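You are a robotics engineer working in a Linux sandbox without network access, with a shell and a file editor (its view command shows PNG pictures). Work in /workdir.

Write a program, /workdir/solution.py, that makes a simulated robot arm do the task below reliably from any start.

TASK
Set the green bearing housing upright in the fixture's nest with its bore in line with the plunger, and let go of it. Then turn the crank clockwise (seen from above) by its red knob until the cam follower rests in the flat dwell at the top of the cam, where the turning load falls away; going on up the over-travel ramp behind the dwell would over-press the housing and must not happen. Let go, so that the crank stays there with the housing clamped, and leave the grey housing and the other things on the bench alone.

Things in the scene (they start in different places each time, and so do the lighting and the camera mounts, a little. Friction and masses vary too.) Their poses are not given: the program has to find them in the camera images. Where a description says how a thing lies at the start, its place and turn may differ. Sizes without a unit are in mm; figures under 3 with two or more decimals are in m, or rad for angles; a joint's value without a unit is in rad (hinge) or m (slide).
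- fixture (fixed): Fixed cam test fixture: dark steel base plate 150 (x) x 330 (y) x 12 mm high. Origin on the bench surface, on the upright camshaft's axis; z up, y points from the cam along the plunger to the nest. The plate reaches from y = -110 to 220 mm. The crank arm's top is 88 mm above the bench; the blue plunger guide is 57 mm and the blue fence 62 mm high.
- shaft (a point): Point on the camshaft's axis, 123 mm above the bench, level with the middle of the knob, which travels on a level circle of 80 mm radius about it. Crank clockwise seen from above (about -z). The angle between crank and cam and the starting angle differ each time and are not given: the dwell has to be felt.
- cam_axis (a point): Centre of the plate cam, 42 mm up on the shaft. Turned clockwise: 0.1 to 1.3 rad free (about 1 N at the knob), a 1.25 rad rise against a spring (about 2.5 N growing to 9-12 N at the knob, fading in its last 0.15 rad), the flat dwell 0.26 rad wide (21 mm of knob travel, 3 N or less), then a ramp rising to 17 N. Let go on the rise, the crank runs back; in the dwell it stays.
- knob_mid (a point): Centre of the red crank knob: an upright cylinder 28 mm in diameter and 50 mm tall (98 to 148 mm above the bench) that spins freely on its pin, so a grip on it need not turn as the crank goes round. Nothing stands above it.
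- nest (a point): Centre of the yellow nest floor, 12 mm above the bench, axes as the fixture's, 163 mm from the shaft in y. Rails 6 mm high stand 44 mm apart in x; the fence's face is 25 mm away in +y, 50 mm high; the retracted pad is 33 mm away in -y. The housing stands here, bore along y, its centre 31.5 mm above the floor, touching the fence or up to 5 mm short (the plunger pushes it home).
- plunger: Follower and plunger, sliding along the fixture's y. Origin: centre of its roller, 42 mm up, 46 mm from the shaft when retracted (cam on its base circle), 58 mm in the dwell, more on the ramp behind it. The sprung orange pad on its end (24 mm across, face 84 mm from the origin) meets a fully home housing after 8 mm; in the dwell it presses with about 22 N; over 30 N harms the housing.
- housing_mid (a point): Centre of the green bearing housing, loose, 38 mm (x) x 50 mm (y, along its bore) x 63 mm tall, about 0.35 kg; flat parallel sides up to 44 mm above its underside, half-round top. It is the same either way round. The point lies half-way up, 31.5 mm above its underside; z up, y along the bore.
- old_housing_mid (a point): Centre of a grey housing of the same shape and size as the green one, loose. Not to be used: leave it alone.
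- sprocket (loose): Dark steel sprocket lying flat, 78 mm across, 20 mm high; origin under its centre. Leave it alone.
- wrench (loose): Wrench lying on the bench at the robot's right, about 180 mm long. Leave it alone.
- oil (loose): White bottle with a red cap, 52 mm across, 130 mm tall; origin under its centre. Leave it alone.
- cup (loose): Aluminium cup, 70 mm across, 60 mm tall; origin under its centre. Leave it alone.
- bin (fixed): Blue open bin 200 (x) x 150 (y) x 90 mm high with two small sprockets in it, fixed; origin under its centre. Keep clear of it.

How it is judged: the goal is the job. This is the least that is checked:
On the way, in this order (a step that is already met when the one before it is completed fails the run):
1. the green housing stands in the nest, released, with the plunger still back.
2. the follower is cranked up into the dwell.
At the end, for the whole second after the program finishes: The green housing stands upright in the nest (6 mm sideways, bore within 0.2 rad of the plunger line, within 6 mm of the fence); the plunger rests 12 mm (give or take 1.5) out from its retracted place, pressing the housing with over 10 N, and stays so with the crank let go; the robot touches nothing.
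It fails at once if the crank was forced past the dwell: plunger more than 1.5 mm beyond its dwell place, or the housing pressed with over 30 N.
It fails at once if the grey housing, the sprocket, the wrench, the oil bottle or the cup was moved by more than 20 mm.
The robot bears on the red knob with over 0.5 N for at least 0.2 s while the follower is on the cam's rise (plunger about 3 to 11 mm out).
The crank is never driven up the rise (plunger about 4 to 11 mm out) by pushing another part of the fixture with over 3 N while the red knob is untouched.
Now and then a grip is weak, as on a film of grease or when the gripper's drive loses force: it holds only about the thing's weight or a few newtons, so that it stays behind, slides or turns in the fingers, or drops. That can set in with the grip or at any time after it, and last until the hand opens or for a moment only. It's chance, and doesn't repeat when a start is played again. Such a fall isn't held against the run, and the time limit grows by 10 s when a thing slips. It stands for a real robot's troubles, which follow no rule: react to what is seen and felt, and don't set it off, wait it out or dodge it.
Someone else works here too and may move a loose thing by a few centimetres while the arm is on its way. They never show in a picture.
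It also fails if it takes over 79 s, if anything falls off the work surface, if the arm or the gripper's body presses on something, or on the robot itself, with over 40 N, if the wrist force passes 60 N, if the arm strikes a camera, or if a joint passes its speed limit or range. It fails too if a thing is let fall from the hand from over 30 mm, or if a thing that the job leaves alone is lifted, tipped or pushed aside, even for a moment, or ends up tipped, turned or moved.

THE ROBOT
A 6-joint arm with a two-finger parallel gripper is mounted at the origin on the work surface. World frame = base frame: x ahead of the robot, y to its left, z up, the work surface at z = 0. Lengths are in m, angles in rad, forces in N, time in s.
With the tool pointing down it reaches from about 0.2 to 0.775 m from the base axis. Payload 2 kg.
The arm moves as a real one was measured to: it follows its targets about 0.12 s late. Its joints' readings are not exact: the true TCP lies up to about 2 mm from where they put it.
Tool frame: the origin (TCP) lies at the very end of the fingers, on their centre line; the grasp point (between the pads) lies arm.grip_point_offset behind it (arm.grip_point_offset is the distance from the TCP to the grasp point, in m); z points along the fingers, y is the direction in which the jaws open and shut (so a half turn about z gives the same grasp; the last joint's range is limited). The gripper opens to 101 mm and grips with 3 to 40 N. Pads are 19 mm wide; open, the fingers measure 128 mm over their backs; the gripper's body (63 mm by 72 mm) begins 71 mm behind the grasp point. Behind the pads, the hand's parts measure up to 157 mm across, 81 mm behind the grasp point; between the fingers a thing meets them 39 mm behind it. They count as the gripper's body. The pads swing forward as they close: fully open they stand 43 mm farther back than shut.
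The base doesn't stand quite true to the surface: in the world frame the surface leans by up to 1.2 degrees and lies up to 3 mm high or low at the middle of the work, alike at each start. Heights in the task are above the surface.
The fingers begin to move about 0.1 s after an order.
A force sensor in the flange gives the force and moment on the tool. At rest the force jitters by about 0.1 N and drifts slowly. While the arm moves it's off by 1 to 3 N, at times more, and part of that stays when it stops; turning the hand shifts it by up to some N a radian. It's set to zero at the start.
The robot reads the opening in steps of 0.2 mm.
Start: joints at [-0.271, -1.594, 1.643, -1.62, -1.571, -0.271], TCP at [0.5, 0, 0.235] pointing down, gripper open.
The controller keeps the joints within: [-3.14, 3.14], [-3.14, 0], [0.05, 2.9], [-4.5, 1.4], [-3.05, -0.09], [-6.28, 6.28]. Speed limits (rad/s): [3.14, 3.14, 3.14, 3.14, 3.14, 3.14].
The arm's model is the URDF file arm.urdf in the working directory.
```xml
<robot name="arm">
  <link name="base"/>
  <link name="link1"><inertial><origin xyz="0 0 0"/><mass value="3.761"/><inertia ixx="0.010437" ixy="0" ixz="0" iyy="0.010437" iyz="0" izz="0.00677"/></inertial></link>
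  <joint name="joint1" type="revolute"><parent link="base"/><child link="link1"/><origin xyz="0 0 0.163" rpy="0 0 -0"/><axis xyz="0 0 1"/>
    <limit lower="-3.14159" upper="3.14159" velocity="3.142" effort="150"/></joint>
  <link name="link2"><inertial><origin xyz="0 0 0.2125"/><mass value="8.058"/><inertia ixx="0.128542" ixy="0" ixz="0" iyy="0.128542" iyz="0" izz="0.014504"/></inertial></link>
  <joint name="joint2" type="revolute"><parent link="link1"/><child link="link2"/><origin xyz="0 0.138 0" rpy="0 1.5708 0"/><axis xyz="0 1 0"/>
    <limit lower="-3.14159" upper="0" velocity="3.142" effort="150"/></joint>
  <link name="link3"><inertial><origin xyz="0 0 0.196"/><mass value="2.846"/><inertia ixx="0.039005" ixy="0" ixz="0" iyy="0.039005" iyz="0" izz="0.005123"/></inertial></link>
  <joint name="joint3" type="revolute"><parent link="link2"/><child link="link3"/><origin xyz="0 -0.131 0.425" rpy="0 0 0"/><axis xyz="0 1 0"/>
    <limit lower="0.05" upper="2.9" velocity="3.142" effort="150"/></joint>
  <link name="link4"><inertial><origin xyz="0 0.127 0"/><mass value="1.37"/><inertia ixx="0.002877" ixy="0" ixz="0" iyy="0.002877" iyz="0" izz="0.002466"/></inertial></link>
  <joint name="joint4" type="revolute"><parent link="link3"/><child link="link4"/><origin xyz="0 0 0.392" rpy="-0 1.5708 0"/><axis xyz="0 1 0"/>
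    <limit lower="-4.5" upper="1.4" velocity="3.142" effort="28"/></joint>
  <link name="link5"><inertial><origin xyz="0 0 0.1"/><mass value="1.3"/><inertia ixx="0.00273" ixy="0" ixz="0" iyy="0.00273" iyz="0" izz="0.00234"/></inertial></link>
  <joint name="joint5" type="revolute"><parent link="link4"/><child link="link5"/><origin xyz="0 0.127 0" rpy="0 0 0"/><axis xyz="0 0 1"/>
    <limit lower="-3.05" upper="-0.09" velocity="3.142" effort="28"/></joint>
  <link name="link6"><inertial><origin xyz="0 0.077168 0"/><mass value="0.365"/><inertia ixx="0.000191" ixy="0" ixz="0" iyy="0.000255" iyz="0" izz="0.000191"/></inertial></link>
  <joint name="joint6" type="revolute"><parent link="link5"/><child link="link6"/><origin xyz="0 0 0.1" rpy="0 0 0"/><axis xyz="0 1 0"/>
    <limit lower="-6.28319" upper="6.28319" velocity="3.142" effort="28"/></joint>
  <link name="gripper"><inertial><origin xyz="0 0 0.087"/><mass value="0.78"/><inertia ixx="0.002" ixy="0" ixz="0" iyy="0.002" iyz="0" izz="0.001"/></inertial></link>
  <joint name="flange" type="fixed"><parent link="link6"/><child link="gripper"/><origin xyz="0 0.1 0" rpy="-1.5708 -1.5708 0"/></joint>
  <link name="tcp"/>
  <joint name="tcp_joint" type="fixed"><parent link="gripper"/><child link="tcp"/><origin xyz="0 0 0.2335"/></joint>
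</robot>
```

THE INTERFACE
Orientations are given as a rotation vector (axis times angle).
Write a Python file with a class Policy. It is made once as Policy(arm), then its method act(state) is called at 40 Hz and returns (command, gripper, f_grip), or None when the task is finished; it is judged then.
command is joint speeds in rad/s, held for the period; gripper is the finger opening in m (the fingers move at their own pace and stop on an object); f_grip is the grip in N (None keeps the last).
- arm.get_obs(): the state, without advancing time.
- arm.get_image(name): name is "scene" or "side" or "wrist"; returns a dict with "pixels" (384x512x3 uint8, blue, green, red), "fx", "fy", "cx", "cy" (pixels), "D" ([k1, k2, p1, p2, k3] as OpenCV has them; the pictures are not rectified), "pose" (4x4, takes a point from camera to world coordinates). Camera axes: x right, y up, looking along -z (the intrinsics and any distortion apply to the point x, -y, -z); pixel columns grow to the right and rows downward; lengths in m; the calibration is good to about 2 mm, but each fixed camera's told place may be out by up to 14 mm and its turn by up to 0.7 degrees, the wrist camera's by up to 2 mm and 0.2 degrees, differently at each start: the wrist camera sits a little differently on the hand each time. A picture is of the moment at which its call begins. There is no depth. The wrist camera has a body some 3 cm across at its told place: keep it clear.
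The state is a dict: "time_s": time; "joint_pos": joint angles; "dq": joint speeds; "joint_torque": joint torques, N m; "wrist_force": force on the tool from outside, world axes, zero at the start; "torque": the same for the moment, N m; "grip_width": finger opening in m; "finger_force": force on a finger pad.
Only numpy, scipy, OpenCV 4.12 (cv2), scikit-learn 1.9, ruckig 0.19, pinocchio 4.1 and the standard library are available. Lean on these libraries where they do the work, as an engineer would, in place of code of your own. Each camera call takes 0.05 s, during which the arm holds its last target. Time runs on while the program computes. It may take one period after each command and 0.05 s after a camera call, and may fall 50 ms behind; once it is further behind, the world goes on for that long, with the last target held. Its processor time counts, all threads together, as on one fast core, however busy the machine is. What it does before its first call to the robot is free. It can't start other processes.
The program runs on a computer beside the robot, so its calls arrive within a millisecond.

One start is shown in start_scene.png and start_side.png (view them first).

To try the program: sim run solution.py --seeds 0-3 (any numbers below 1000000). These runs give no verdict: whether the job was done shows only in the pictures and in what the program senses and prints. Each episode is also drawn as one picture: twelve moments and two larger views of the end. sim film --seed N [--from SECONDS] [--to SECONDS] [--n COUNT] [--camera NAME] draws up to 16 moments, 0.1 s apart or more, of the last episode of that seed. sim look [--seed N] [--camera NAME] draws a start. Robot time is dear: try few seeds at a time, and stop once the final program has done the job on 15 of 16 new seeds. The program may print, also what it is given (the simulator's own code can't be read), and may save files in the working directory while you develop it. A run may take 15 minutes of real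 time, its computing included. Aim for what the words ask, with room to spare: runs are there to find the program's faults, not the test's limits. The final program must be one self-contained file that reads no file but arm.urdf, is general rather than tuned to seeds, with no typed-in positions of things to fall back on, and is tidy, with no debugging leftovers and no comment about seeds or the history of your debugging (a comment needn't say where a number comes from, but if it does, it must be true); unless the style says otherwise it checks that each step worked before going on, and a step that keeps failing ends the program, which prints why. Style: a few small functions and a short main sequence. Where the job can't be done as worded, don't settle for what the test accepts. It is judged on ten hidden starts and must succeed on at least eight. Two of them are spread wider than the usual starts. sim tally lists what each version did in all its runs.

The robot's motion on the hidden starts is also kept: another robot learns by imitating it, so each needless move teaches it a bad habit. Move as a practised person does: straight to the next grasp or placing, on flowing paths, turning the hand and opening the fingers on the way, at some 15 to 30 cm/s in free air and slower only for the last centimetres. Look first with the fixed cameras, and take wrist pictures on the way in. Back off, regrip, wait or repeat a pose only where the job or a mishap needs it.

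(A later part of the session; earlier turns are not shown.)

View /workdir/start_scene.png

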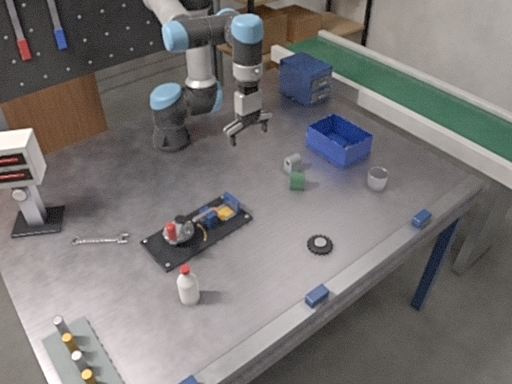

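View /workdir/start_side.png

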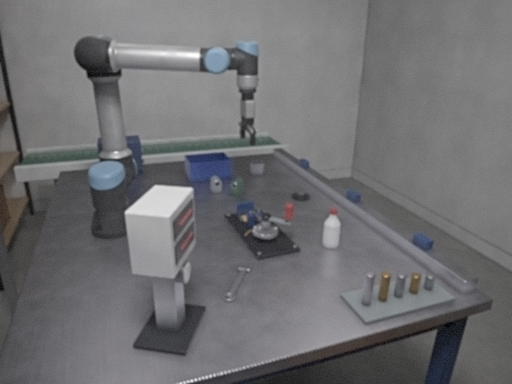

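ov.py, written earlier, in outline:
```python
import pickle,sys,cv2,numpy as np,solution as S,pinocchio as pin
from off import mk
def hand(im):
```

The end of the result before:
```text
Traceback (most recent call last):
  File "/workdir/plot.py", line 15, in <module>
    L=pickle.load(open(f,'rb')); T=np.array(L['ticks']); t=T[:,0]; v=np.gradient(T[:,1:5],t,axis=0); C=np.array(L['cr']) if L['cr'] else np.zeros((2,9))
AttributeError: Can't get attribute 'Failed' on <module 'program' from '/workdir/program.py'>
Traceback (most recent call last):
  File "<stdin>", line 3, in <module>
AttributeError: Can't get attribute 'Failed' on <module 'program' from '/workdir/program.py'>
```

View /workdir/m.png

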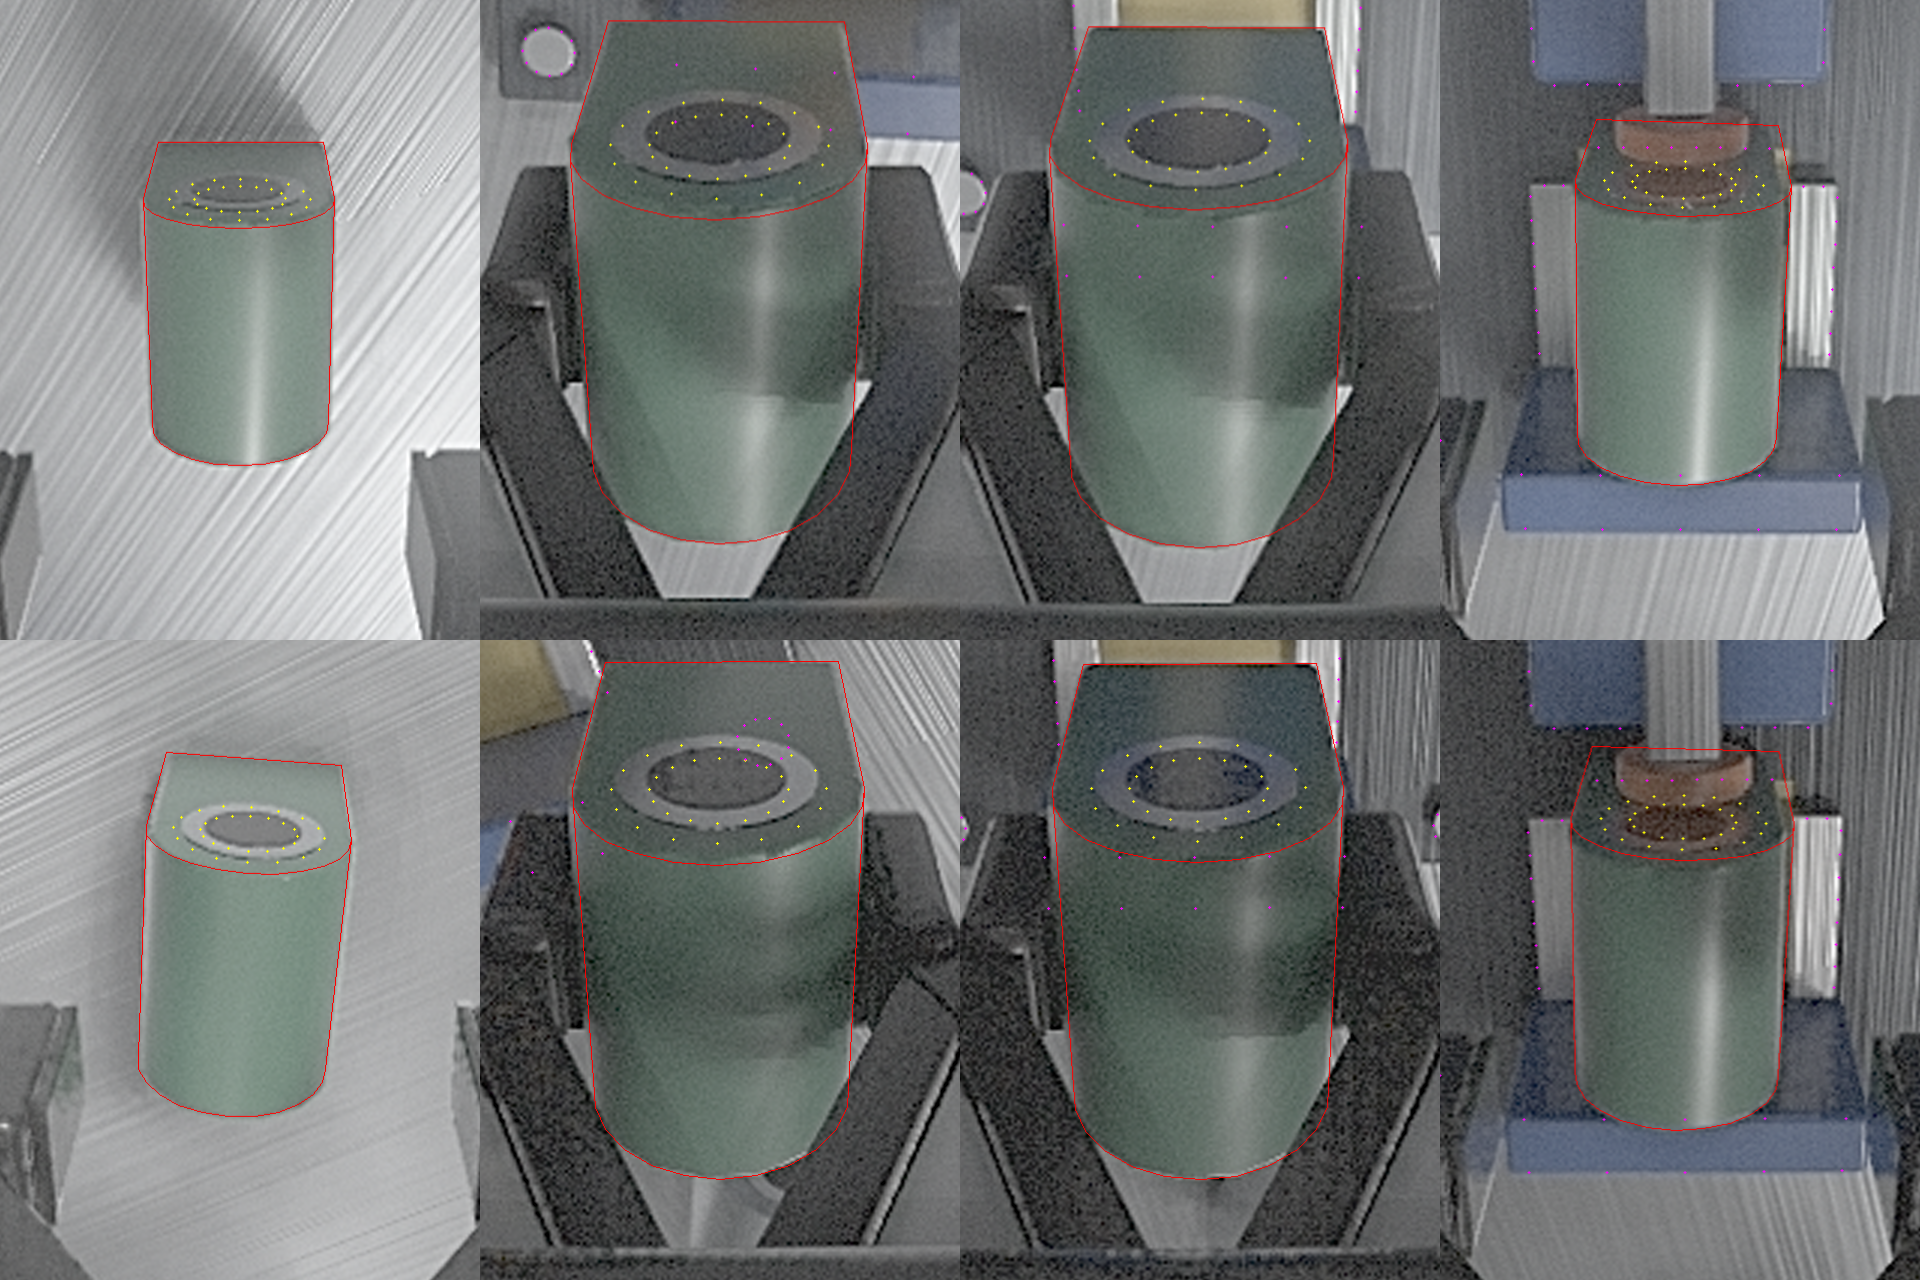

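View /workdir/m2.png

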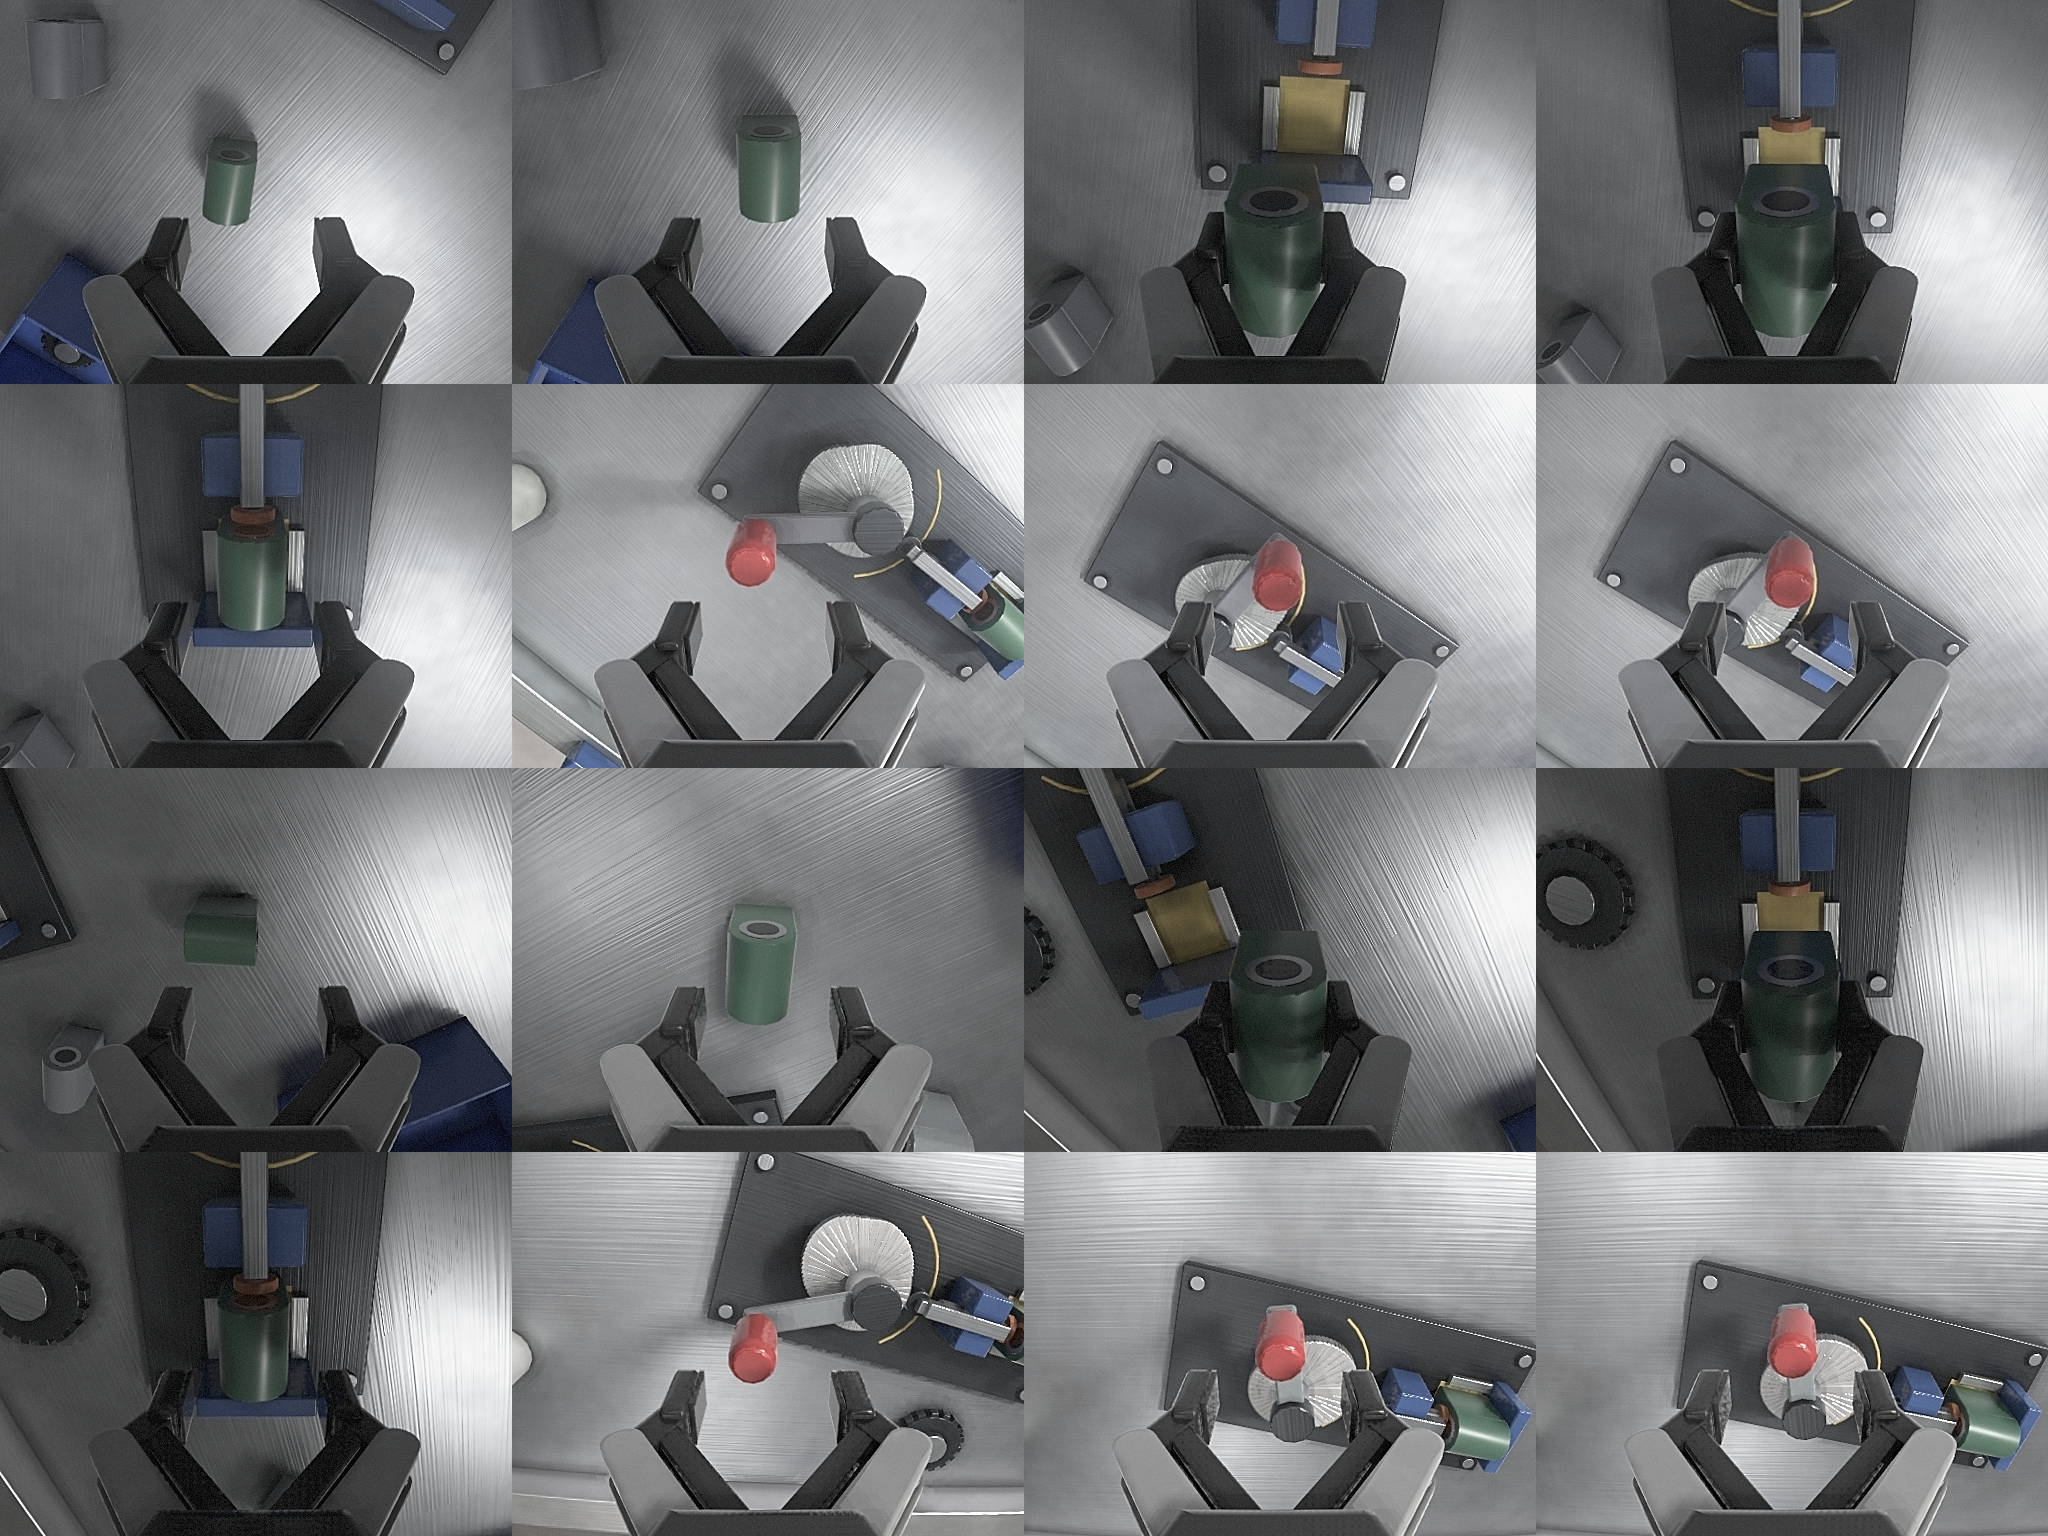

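```bash
cd /workdir; echo "class Failed(Exception): pass" >> program.py
python3 plot.py logs/1799215197.94.pkl logs/1799215200.45.pkl; python3 - <<'E'
import pickle,cv2,numpy as np,solution as S
from ov import *
L=pickle.load(open('logs/1799215197.94.pkl','rb')); I=[i for i in L['images'] if i['name']=='wrist'];M=[a for t,a in L['msg']]
G=[a for a in M if a[0]=='DBG grasp']; X=[a for a in M if a[0]=='DBG fixture']
cv2.imwrite('m2.png',np.hstack([ov(I[2+k],hand(I[2+k])@S.frame(G[k][1]/S.U),S.frame(X[k][1]/S.U)) for k in range(4)]))
for k in (0,2,5):
    o=pickle.load(open(f'data/probe_0{k}.pkl','rb'));a,b=mk(o[0]),mk(o[1])
    g=S.on_bench(a,S.stands_out(a.green),.035);far=np.linalg.norm(S.BENCH-S.BENCH[g.argmax()],axis=1)>.07; j=np.argmax(g*far); print(S.BENCH[j],g[j],a.project(S.BENCH[j]+(0,0,.035)))
E
```

```text
[0.71 0.12 0.  ] 0.04430004 [328.03 212.93]
[0.52 0.18 0.  ] 0.062088665 [297.16 180.47]
[0.46 0.29 0.  ] 0.06150531 [312.53 170.45]
```

View /workdir/m.png

View /workdir/m2.png

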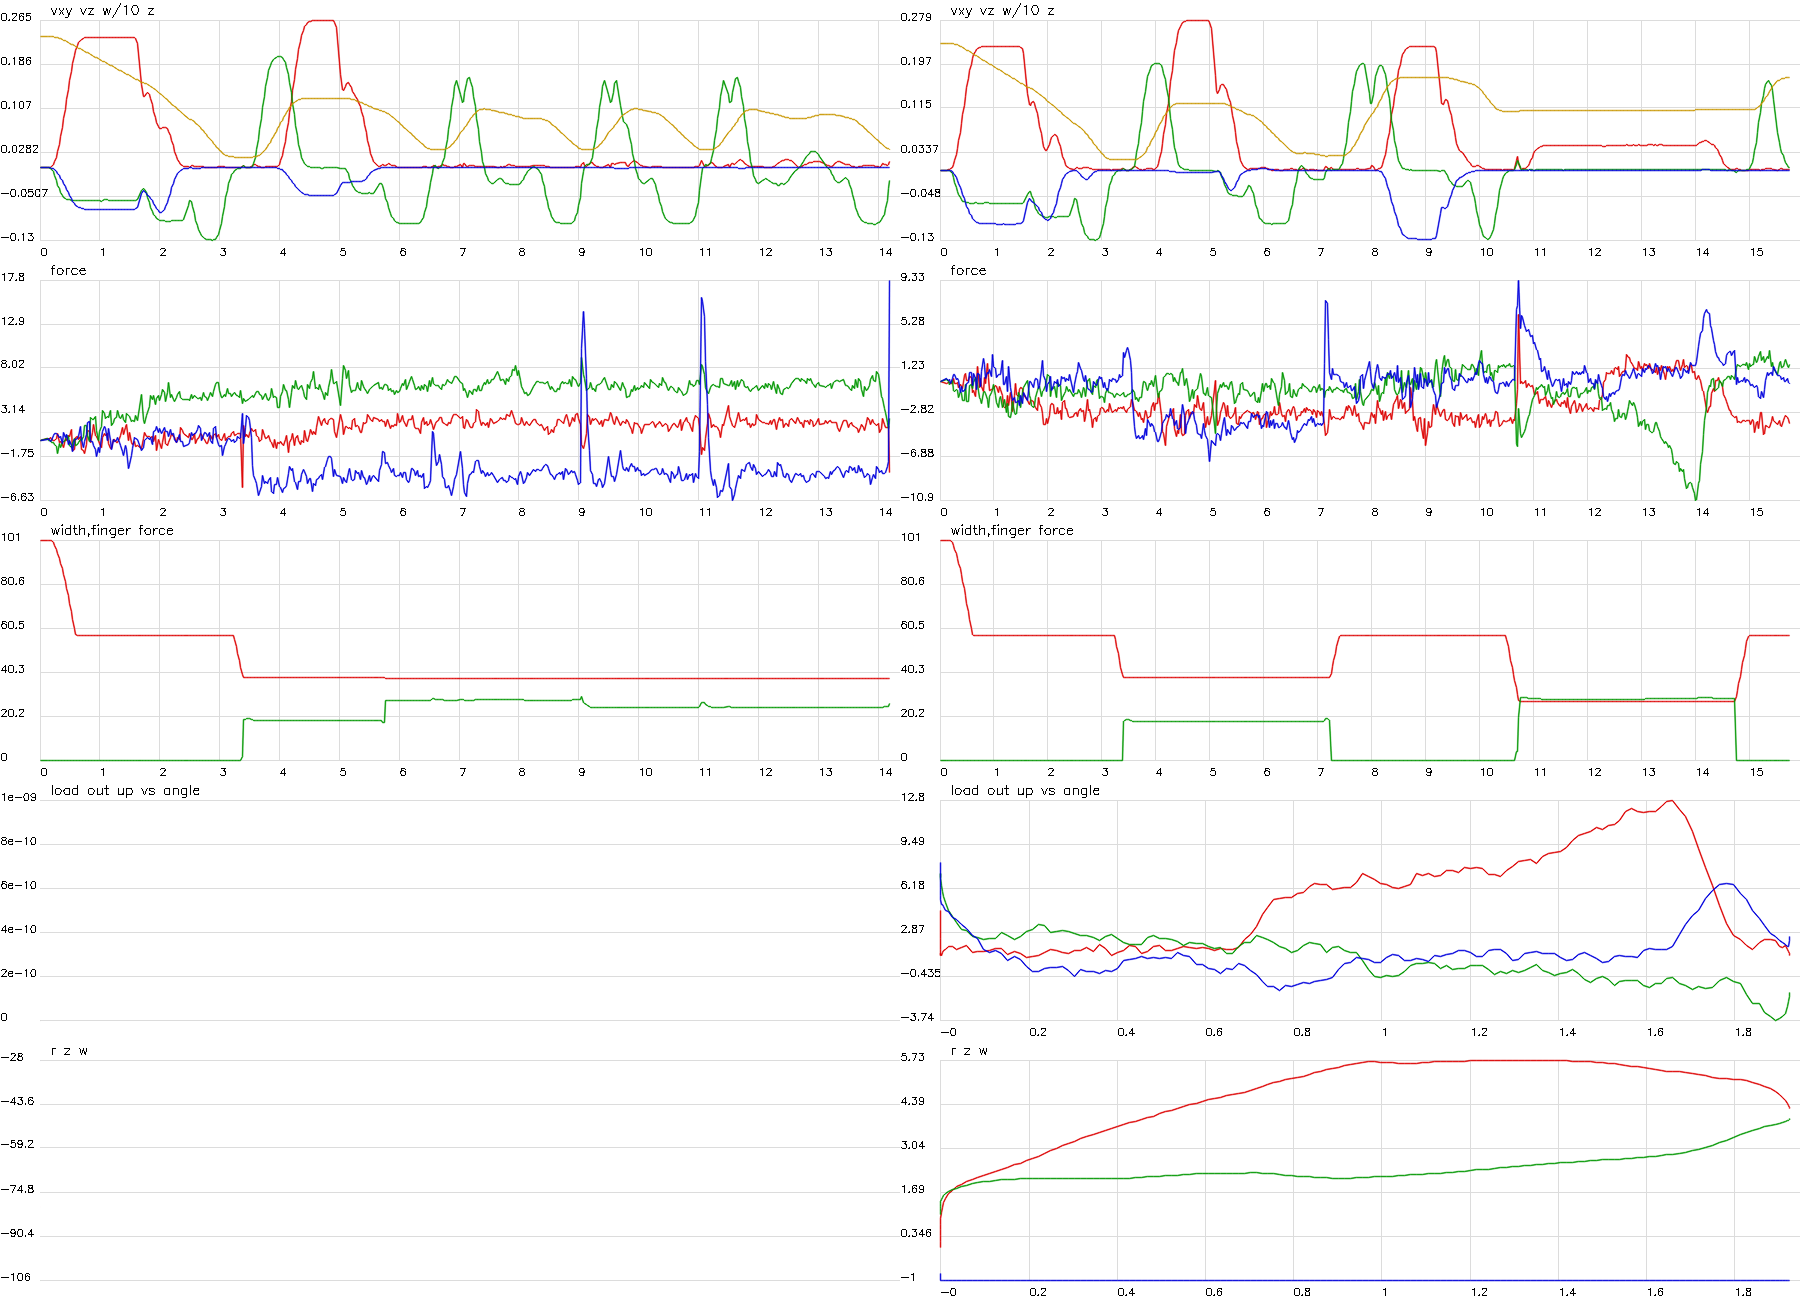

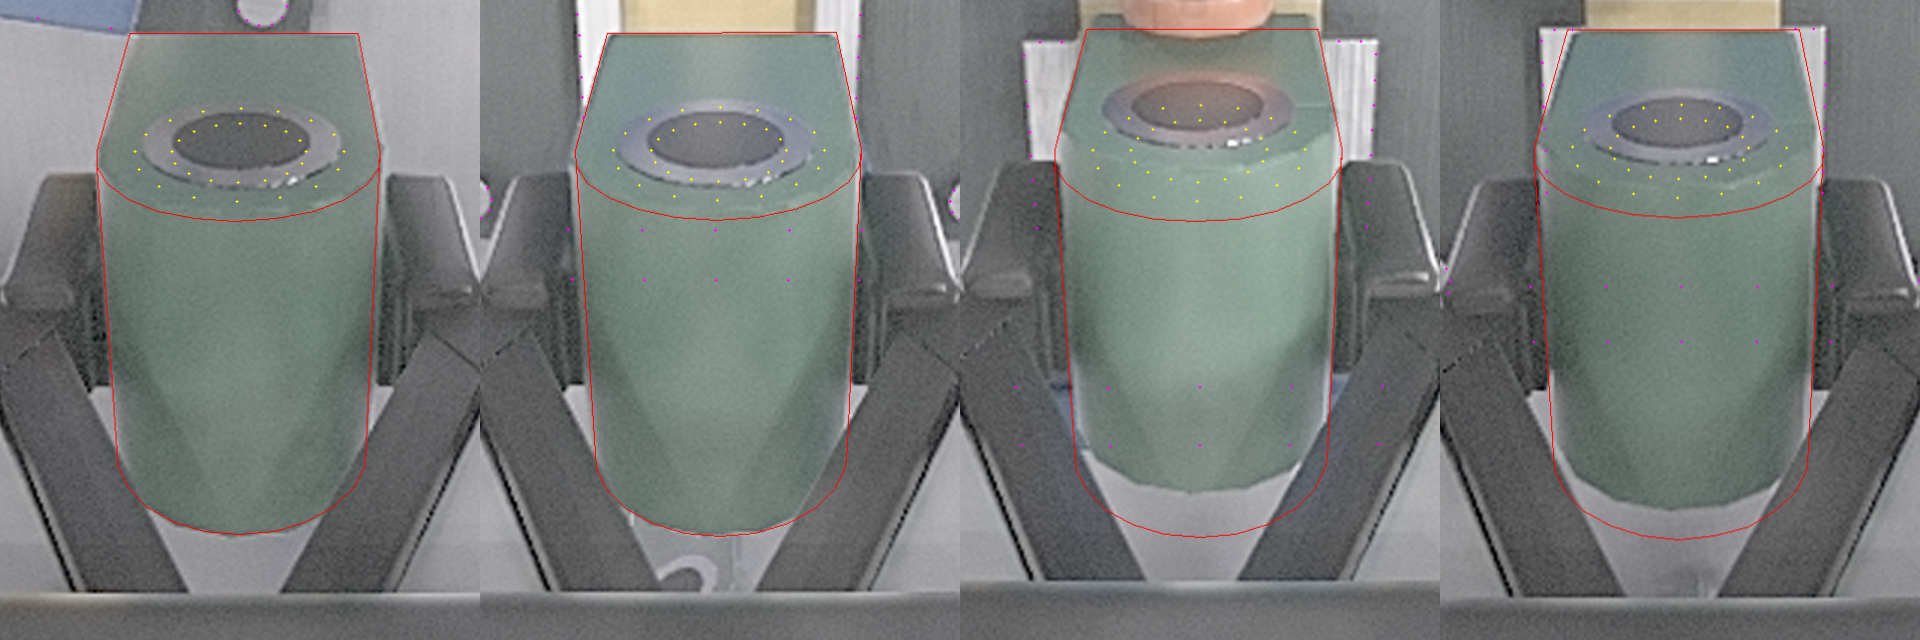

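```bash
cd /workdir; python3 - <<'E'
import pickle,cv2,numpy as np,solution as S
from ov import *
S.print=lambda *a:None
L=pickle.load(open('logs/1799215200.45.pkl','rb')); I=[i for i in L['images'] if i['name']=='wrist'];M=[a for t,a in L['msg']]
F=[a for a in M if a[0]=='DBG fixture'][-1][1]/S.U; K=[a for a in M if a[0]=='DBG knob'][1:]
out=[]
for im,k in zip(I[5:],K):
    v=mk(im); px=cv2.resize(im['pixels'],None,fx=3,fy=3,interpolation=cv2.INTER_CUBIC)
    P=S.apply(S.frame(F),S.SHAFT+k[3]*S.circle(np.array(k[4]))+(0,0,.098)); q=v.project(S.KNOB+P)*3+1
    for u in q: cv2.circle(px,tuple(u.round().astype(int)),1,(0,255,0),-1)
    for u in v.project(np.r_[S.apply(S.frame(F),S.EDGE),S.apply(S.frame(F),S.SHAFT+S.RIM*.016+(0,0,.09))])*3+1: cv2.circle(px,tuple(u.round().astype(int)),1,(255,0,255),-1)
    out.append(cv2.getRectSubPix(px,(640,640),tuple(q.mean(0)))); print(S.apply(np.linalg.inv(hand(im)),P)*1e3)
    p,n=S.fit_edges([v],S.match_fixture,F,np.array([.01,.01,.003,.1,.01,.01])); print(F*S.U,p*S.U,n,S.apply(S.frame(F),S.SHAFT+(0,0,.123))*1e3,S.apply(S.frame(p),S.SHAFT+(0,0,.123))*1e3)
cv2.imwrite('m.png',np.hstack(out))
E
```

View /workdir/m.png

```text
[  5.98  48.57 -72.13]
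[664.58  48.67  -0.3  -11.9    0.36  -0.6 ] [668.71  47.98  -3.33 -12.53   0.67  -0.47] 44 [ 632.01 -109.72  124.4 ] [ 634.99 -110.45  121.01]
[ -5.63   0.51 -64.67]
[664.58  48.67  -0.3  -11.9    0.36  -0.6 ] [667.89  48.29  -1.95 -12.11   0.62  -0.07] 54 [ 632.01 -109.72  124.4 ] [ 635.04 -111.22  121.23]
[ -4.72  -0.18 -58.12]
[664.58  48.67  -0.3  -11.9    0.36  -0.6 ] [667.02  47.79   0.07 -12.32   0.33  -0.54] 24 [ 632.01 -109.72  124.4 ] [ 633.19 -110.47  124.59]
```

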